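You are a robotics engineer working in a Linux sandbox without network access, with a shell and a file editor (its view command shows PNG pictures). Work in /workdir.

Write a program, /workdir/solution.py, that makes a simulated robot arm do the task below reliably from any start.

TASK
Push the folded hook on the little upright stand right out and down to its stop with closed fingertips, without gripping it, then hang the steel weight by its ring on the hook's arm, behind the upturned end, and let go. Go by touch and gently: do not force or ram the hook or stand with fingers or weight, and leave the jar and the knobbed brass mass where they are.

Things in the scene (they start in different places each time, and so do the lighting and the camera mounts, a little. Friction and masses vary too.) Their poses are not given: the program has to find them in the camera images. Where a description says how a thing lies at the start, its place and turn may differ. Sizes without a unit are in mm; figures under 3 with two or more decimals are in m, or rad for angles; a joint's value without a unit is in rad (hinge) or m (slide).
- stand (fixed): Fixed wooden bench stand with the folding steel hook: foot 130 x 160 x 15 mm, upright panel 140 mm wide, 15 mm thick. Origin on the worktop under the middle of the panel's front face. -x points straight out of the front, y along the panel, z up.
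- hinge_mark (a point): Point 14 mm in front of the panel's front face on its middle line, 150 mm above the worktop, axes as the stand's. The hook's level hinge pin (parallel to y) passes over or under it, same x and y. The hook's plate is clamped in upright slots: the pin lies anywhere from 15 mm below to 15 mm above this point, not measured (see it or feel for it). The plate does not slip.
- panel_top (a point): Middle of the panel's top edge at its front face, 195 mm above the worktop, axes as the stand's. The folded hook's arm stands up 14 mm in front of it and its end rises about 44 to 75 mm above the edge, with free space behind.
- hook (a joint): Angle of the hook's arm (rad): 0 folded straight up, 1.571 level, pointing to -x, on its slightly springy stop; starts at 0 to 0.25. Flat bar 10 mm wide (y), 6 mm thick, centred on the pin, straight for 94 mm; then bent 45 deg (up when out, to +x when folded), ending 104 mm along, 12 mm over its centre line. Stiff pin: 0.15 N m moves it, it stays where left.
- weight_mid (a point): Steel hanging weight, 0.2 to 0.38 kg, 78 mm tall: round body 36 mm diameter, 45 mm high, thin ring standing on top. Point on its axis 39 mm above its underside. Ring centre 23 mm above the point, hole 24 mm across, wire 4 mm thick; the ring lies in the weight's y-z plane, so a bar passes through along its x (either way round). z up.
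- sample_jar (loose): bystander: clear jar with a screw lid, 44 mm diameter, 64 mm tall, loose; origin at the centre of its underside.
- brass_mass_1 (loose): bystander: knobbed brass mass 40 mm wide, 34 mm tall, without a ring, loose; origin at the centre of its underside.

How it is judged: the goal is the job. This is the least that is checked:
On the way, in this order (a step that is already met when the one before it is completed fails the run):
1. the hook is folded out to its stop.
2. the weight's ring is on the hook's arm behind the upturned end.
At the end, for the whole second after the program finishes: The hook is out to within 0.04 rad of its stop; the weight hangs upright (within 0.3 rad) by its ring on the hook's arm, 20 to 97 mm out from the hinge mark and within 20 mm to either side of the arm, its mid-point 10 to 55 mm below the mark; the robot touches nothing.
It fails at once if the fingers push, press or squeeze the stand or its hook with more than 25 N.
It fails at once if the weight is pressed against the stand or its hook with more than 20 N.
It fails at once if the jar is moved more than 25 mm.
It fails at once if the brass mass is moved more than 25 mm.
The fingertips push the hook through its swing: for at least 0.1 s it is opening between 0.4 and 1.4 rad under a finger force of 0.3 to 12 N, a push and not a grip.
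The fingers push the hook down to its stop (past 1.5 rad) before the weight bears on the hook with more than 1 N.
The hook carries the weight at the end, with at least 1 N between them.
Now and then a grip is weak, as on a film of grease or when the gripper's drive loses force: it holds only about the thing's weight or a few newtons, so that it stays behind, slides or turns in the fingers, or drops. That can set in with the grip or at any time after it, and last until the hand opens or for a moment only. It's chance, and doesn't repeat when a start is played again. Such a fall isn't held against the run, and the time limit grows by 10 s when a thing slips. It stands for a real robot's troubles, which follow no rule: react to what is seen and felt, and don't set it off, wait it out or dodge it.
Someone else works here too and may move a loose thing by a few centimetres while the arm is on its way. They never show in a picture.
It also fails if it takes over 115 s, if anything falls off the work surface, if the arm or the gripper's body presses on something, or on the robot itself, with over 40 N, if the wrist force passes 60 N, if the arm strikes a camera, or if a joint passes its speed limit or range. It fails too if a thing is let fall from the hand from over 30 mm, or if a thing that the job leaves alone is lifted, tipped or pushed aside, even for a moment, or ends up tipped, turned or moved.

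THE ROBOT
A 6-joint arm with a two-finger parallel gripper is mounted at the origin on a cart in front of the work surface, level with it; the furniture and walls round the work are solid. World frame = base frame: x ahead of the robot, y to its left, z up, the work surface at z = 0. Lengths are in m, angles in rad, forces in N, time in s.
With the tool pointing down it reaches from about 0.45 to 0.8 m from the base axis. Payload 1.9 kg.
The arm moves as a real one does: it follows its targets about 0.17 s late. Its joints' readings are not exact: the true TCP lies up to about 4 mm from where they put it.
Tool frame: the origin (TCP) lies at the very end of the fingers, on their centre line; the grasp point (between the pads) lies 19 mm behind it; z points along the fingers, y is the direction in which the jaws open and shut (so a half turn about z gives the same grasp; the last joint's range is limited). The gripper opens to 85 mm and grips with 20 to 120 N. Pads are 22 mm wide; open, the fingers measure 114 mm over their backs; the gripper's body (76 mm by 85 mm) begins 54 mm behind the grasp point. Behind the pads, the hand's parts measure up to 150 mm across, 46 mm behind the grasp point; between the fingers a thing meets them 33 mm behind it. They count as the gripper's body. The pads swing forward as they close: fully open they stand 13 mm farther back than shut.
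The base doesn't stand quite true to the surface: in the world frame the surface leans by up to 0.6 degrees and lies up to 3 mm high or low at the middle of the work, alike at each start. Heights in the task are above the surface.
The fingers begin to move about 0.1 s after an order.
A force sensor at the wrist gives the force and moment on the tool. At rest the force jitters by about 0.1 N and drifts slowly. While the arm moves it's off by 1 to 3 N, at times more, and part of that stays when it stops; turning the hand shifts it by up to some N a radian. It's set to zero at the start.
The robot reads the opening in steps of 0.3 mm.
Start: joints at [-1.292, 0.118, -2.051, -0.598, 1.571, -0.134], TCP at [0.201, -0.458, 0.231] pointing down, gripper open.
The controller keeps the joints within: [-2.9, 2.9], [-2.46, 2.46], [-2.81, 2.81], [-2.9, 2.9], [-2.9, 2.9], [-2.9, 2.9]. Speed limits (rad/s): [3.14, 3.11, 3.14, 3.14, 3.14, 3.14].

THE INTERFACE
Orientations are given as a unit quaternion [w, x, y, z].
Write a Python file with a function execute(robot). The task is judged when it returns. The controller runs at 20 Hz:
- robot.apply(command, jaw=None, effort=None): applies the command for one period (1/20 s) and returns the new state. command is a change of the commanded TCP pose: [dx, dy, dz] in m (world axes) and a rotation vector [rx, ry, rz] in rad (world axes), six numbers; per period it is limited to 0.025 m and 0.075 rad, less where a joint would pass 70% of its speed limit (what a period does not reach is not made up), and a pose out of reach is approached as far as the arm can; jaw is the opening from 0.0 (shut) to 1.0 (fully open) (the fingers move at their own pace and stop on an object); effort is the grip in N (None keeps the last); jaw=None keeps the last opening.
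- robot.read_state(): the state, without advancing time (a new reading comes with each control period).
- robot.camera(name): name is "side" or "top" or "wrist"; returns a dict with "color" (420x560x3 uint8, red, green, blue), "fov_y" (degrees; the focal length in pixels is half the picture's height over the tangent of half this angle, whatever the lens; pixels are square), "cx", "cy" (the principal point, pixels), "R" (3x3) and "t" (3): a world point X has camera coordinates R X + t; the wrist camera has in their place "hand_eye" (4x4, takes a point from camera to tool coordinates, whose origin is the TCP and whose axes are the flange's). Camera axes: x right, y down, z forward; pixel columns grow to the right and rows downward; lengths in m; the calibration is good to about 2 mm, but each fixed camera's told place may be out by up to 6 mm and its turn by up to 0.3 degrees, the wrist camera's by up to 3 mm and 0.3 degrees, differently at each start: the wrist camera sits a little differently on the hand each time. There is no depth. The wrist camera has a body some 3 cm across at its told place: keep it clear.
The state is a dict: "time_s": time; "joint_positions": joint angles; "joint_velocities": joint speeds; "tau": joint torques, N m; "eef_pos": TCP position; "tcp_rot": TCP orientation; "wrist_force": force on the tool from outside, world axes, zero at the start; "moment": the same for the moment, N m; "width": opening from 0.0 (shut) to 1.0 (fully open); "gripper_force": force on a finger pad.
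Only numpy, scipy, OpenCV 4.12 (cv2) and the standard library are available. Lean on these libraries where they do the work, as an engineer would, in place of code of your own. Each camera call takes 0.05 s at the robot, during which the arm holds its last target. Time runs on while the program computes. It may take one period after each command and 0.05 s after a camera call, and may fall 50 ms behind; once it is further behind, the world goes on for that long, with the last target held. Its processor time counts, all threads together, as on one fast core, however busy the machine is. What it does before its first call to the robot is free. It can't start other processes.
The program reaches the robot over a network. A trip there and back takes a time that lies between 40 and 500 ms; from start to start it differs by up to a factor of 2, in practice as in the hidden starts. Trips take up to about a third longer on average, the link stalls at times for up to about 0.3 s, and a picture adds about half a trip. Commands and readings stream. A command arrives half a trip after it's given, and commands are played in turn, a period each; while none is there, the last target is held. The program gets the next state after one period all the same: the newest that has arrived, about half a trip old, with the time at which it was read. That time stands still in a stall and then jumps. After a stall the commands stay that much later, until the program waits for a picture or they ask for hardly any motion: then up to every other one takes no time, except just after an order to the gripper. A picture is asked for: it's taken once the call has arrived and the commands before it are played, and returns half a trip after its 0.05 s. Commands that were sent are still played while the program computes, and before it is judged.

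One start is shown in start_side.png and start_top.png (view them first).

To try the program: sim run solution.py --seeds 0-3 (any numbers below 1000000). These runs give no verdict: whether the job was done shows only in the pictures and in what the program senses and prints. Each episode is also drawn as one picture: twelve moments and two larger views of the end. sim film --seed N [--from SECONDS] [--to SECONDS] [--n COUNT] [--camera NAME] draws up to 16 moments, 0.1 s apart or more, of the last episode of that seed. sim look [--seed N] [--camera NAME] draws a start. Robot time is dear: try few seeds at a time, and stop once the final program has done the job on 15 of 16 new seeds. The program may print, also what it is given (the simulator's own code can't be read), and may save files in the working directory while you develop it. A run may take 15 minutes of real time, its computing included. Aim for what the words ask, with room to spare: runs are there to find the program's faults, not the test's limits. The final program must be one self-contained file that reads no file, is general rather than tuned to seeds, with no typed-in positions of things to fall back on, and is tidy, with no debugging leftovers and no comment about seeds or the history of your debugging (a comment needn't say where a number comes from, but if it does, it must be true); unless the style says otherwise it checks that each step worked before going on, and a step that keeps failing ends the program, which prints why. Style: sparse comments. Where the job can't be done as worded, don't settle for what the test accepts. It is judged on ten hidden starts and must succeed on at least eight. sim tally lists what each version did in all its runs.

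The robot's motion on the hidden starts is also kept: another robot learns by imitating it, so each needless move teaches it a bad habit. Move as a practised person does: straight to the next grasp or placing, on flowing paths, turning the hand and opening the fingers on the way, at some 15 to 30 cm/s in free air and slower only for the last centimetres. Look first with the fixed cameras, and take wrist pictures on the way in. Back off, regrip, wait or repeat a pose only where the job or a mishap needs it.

View /workdir/start_side.png

View /workdir/start_top.png

```bash
cd /workdir; ls -la; sim --help; sim run --help; sim film --help; sim look --help; nproc; python3 -c "import matplotlib, PIL"
```

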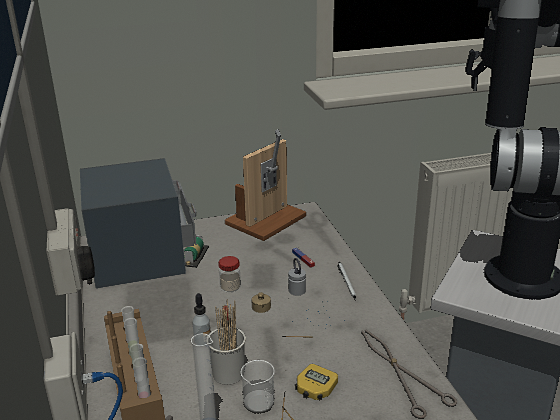

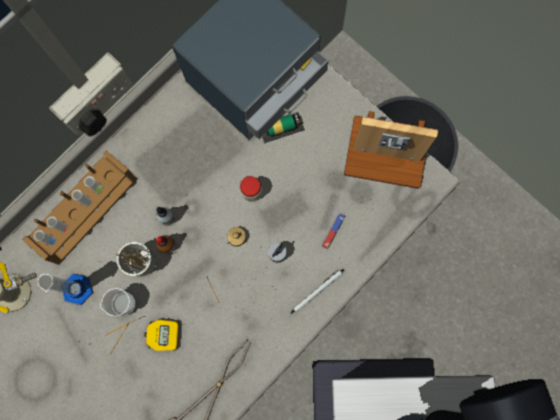

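```text
total 640
drwxr-xr-x  3 agent agent   4096 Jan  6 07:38 .
drwxr-xr-x 23 root  root    4096 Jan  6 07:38 ..
drwxr-xr-x  2 agent agent   4096 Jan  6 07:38 pics
-rw-r--r--  1 agent agent 317744 Jan  1  1970 start_side.png
-rw-r--r--  1 agent agent 321177 Jan  1  1970 start_top.png
usage: sim [-h] {run,look,film,tally} ...

positional arguments:
  {run,look,film,tally}

options:
  -h, --help            show this help message and exit
usage: sim run [-h] [--seeds SEEDS] [--film] program

positional arguments:
  program

options:
  -h, --help     show this help message and exit
  --seeds SEEDS
  --film
usage: sim film [-h] [--seed SEED] [--from START] [--to STOP] [--n N]
                [--camera CAMERA]

options:
  -h, --help       show this help message and exit
  --seed SEED
  --from START
  --to STOP
  --n N
  --camera CAMERA
usage: sim look [-h] [--seed SEED] [--camera CAMERA]

options:
  -h, --help       show this help message and exit
  --seed SEED
  --camera CAMERA
4
Traceback (most recent call last):
  File "<string>", line 1, in <module>
    import matplotlib, PIL
ModuleNotFoundError: No module named 'matplotlib'
```

```bash
cd /workdir; for s in 0 1 2; do sim look --seed $s; done; sim look --seed 0 --camera wrist; ls pics; sim tally
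```

```text
picture: /workdir/pics/look_1.png
picture: /workdir/pics/look_2.png
picture: /workdir/pics/look_3.png
picture: /workdir/pics/look_4.png
look_1.png
look_2.png
look_3.png
look_4.png
no runs yet
```

View /workdir/pics/look_1.png

View /workdir/pics/look_2.png

View /workdir/pics/look_3.png

View /workdir/pics/look_4.png

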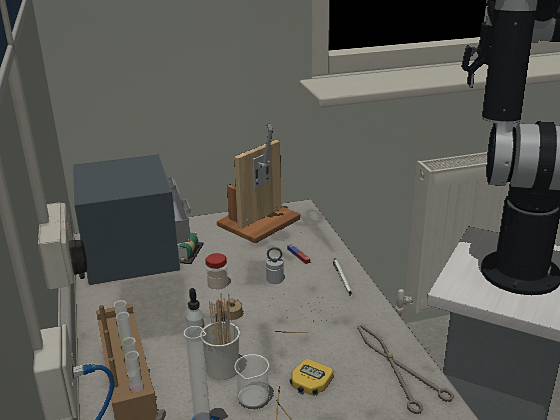

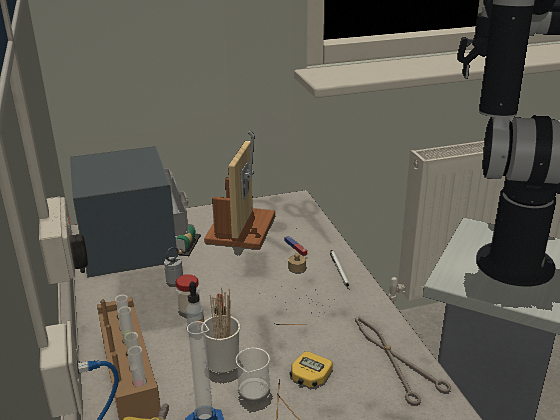

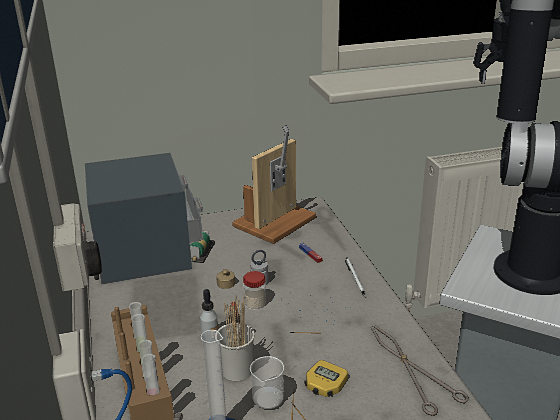

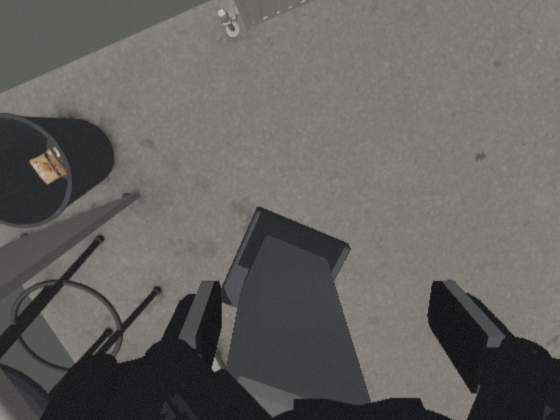

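```bash
cd /workdir; mkdir -p data; cat > cap.py <<'E'
import numpy as np, pickle, time, os
def execute(robot):
    s=robot.read_state()
    d={'s':s}
    for n in ('top','side','wrist'):
        d[n]=robot.camera(n)
        print(n, robot.read_state()['time_s'])
    k=len([f for f in os.listdir('/workdir/data') if f.startswith('c')])
    pickle.dump(d,open('/workdir/data/c%d_%d.pkl'%(k,os.getpid()),'wb'))
    np.set_printoptions(precision=4,suppress=True)
    if k==0:
      print(s)
      for n in ('top','side','wrist'):
        print(n,{a:b for a,b in d[n].items() if a!='color'})
E
time sim run cap.py --seeds 0-1; ls data pics
```

```text
seed 0: ran (2.89 s)
  peaks (forces smoothed over 0.04 s; joint_speed as a share of its limit): {'wrist_N': 0.02, 'joint_speed': 0.0}
  printed:
    top 0.35
    side 0.9167
    wrist 1.4
    {'time_s': 0.0, 'joint_positions': array([-1.292 ,  0.1182, -2.0514, -0.5976,  1.5708, -0.134 ]), 'joint_velocities': array([ 0.0007, -0.0003, -0.0012, -0.0007, -0.001 , -0.0001]), 'tau': array([ -0.0923, -25.0892,  15.2565,  -4.4011,  -0.0065,   0.0014]), 'eef_pos': array([ 0.2005, -0.4578,  0.2308]), 'tcp_rot': array([-0.0004,  0.837 , -0.5472, -0.0005]), 'wrist_force': array([0., 0., 0.]), 'moment': array([-0.    , -0.0005,  0.0003]), 'gripper_force': 0.0, 'width': 0.9991803278688525}
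    top {'fov_y': 33.146314803549934, 'cx': 284.30013306885223, 'cy': 210.29030027526514, 'R': array([[ 0.0026, -1.    , -0.0049],
           [-0.9824, -0.0016, -0.1868],
           [ 0.1868,  0.0053, -0.9824]]), 't': array([0.2492, 0.4866, 1.3582])}
    side {'fov_y': 35.493676362020345, 'cx': 279.60774809068937, 'cy': 211.5162496921481, 'R': array([[-0.8772, -0.4797, -0.018 ],
           [-0.2119,  0.4205, -0.8822],
           [ 0.4308, -0.7701, -0.4706]]), 't': array([0.5029, 0.1191, 1.3726])}
    wrist {'fov_y': 60.604560658722505, 'cx': 280.4857255396852, 'cy': 208.18161548698265, 'hand_eye': array([[ 0.0008, -0.9503, -0.3115,  0.08  ],
           [ 1.    ,  0.0012, -0.0014, -0.0184],
           [ 0.0017, -0.3115,  0.9503, -0.1418],
           [ 0.    ,  0.    ,  0.    ,  1.    ]])}
seed 1: ran (2.66 s)
  peaks (forces smoothed over 0.04 s; joint_speed as a share of its limit): {'wrist_N': 0.02, 'joint_speed': 0.0}
  printed:
    top 0.3333
    side 0.7333
    wrist 1.1583
2 run
data:
c0_932.pkl
c1_933.pkl

pics:
look_1.png
look_2.png
look_3.png
look_4.png

real	0m3.297s
user	0m0.026s
sys	0m0.004s
```

```bash
cd /workdir; rm data/*; for s in $(seq 0 23); do sim run cap.py --seeds $s >/dev/null; mv data/c0_*.pkl data/s$s.pkl; done; ls data
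cat > mont.py <<'E'
import pickle,cv2,numpy as np
D=[pickle.load(open(f'data/s{i}.pkl','rb')) for i in range(24)]
for n,(x0,x1,y0,y1) in (('top',(170,490,70,320)),('side',(130,380,100,340))):
  for h in range(2):
    ims=[cv2.resize(d[n]['color'][y0:y1,x0:x1,::-1],None,fx=1.5,fy=1.5,interpolation=cv2.INTER_CUBIC) for d in D[h*12:h*12+12]]
    cv2.imwrite(f'm_{n}{h}.png',np.vstack([np.hstack(ims[i:i+4]) for i in range(0,12,4)]))
np.set_printoptions(precision=4,suppress=True)
for d in D[:8]:
  print([(-d[n]['R'].T@d[n]['t'],round(d[n]['fov_y'],1)) for n in('top','side')], d['wrist']['hand_eye'][:3,3],d['wrist']['hand_eye'][:3,2],d['wrist']['fov_y'])
E
python3 mont.py
```

View /workdir/m_top0.png

View /workdir/m_side0.png

```text
s0.pkl
s1.pkl
s10.pkl
s11.pkl
s12.pkl
s13.pkl
s14.pkl
s15.pkl
s16.pkl
s17.pkl
s18.pkl
s19.pkl
s2.pkl
s20.pkl
s21.pkl
s22.pkl
s23.pkl
s3.pkl
s4.pkl
s5.pkl
s6.pkl
s7.pkl
s8.pkl
s9.pkl
[(array([0.2237, 0.2429, 1.4264]), 33.1), (array([-0.1249,  1.2482,  0.76  ]), 35.5)] [ 0.08   -0.0184 -0.1418] [-0.3115 -0.0014  0.9503] 60.604560658722505
[(array([0.2235, 0.2322, 1.4219]), 33.1), (array([-0.1074,  1.253 ,  0.7833]), 35.5)] [ 0.08   -0.0184 -0.1418] [-0.3115 -0.0014  0.9503] 60.604560658722505
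[(array([0.2097, 0.2245, 1.4507]), 33.1), (array([-0.1023,  1.248 ,  0.7783]), 35.5)] [ 0.08   -0.0184 -0.1418] [-0.3115 -0.0014  0.9503] 60.604560658722505
[(array([0.225 , 0.2241, 1.4456]), 33.1), (array([-0.1253,  1.2455,  0.775 ]), 35.5)] [ 0.08   -0.0184 -0.1418] [-0.3115 -0.0014  0.9503] 60.604560658722505
[(array([0.2257, 0.2305, 1.4184]), 33.1), (array([-0.1183,  1.2543,  0.7839]), 35.5)] [ 0.08   -0.0184 -0.1418] [-0.3115 -0.0014  0.9503] 60.604560658722505
[(array([0.2001, 0.2304, 1.4484]), 33.1), (array([-0.0964,  1.2429,  0.7691]), 35.5)] [ 0.08   -0.0184 -0.1418] [-0.3115 -0.0014  0.9503] 60.604560658722505
[(array([0.2078, 0.2117, 1.4492]), 33.1), (array([-0.1221,  1.2429,  0.7842]), 35.5)] [ 0.08   -0.0184 -0.1418] [-0.3115 -0.0014  0.9503] 60.604560658722505
[(array([0.2248, 0.2412, 1.4186]), 33.1), (array([-0.1231,  1.2292,  0.7542]), 35.5)] [ 0.08   -0.0184 -0.1418] [-0.3115 -0.0014  0.9503] 60.604560658722505
```

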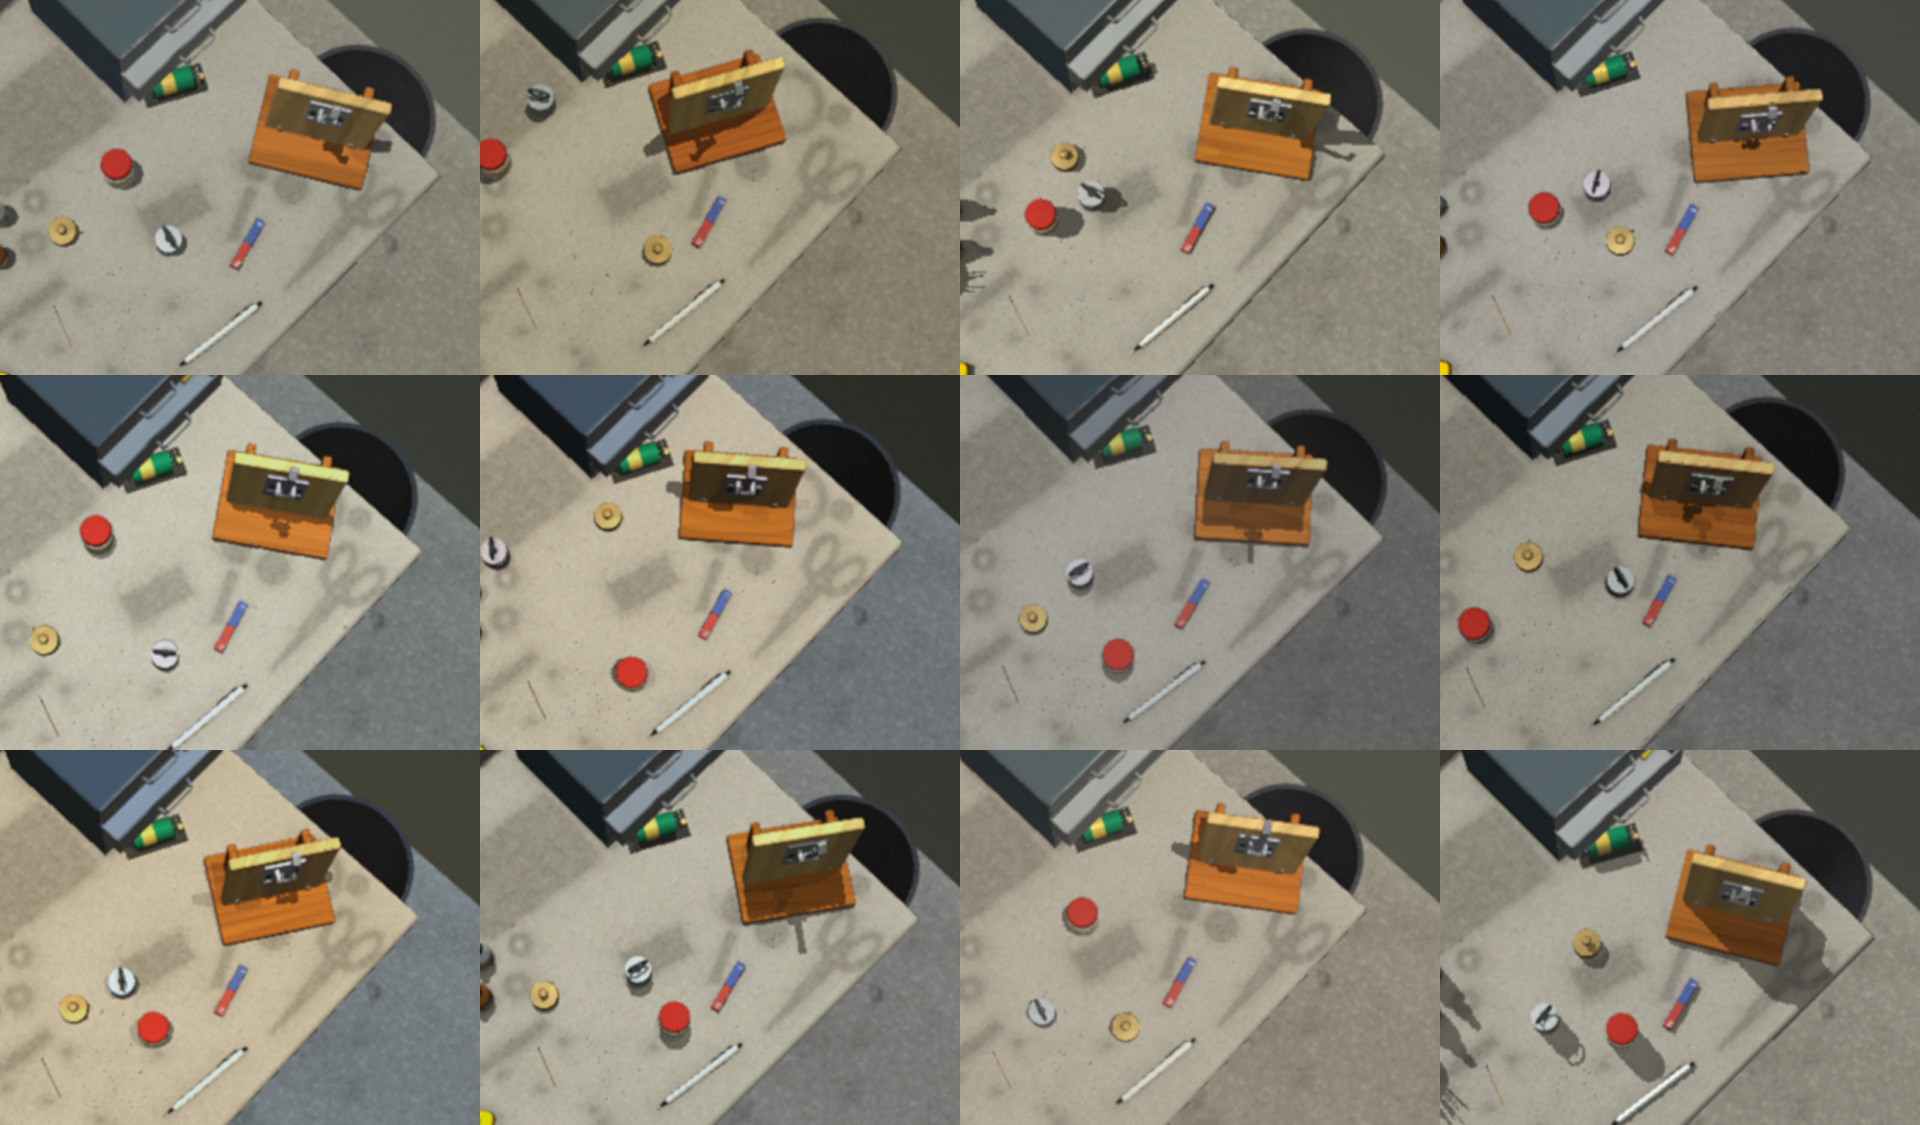

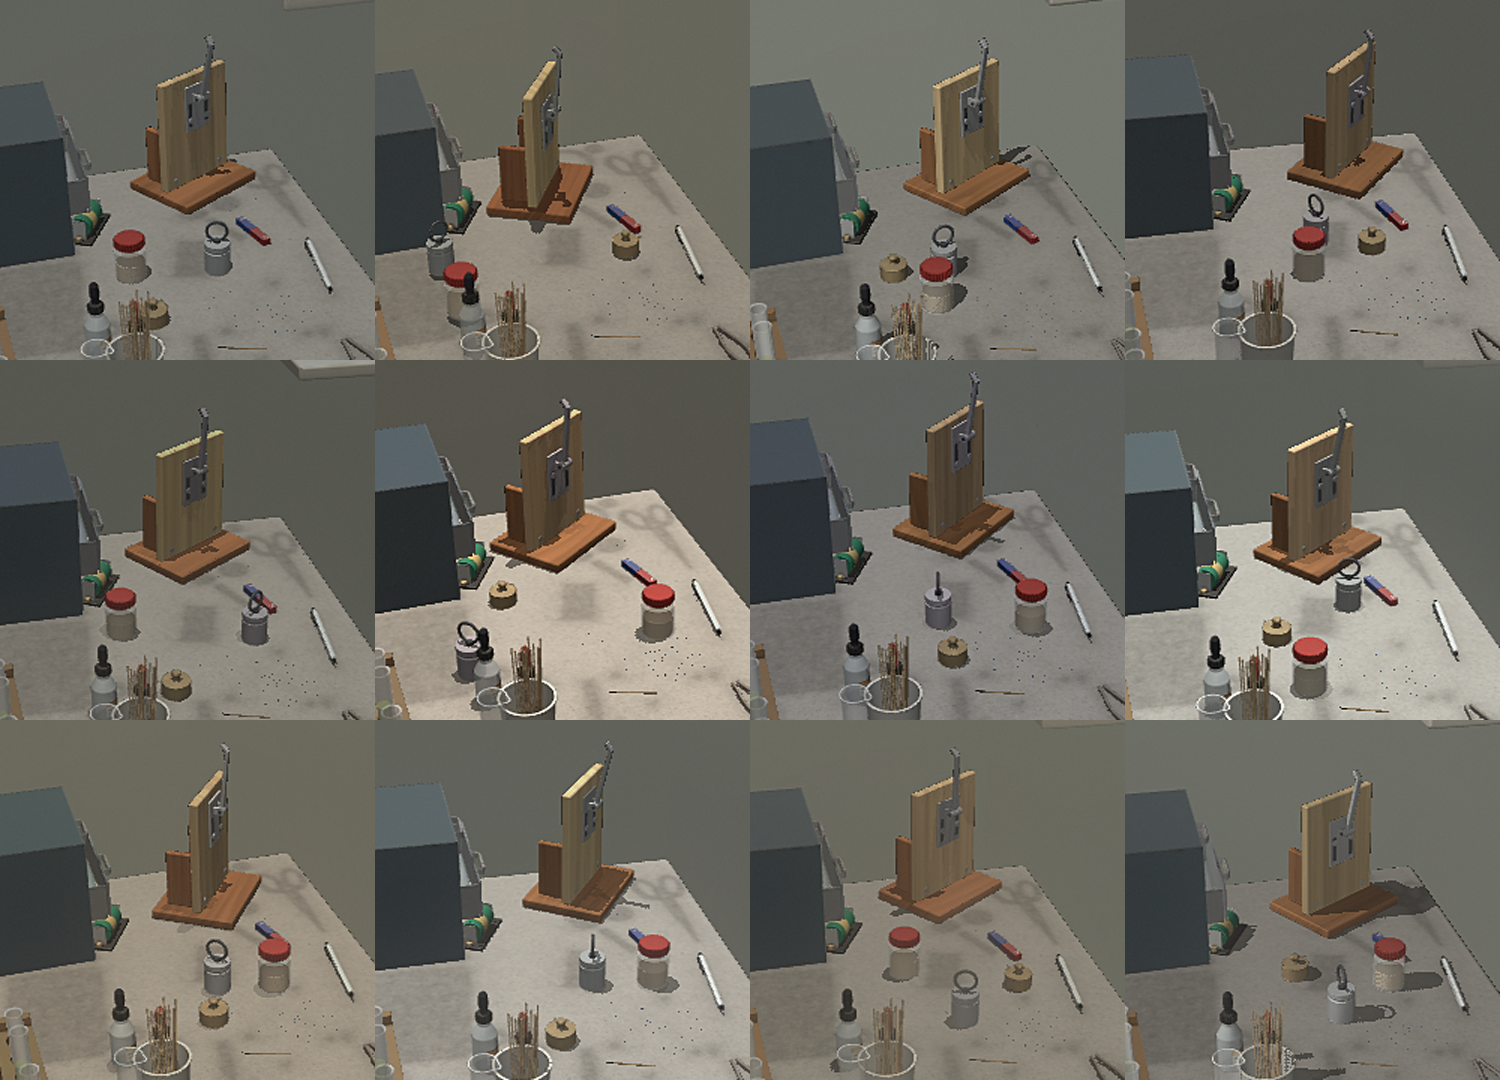

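```bash
cd /workdir; cat > rect.py <<'E'
import pickle,cv2,numpy as np
D=[pickle.load(open(f'data/s{i}.pkl','rb')) for i in range(24)]
def proj(c,P):
    f=210/np.tan(np.radians(c['fov_y'])/2); Q=P@c['R'].T+c['t']
    return Q[...,:2]/Q[...,2:]*f+[c['cx'],c['cy']]
def rect(c,z,x0=.95,y0=.85,n=(750,1100),s=.001):
    i,j=np.mgrid[:n[0],:n[1]]
    P=np.dstack([x0-i*s,y0-j*s,np.full(i.shape,z)])
    uv=proj(c,P).astype(np.float32)
    return cv2.remap(c['color'],uv,None,cv2.INTER_CUBIC)
if __name__=='__main__':
  im=np.median([rect(d['top'],0.0) for d in D],0).astype(np.uint8)[...,::-1].copy()
  for k in range(0,1100,100):
    cv2.line(im,(k+50,0),(k+50,750),(255,255,255),1); cv2.putText(im,'%.1f'%(.8-k/1000),(k+52,12),0,.4,(0,255,255))
    cv2.line(im,(0,k+50),(1100,k+50),(255,255,255),1); cv2.putText(im,'%.1f'%(.9-k/1000),(2,k+48),0,.4,(0,255,255))
  cv2.imwrite('a.png',im)
  cv2.imwrite('b.png',np.hstack([cv2.resize(D[i]['side']['color'][110:260,200:330,::-1],None,fx=5,fy=5,interpolation=cv2.INTER_CUBIC) for i in (1,5,11)]))
E
python3 rect.py
```

View /workdir/a.png

View /workdir/b.png

View /workdir/m_top1.png

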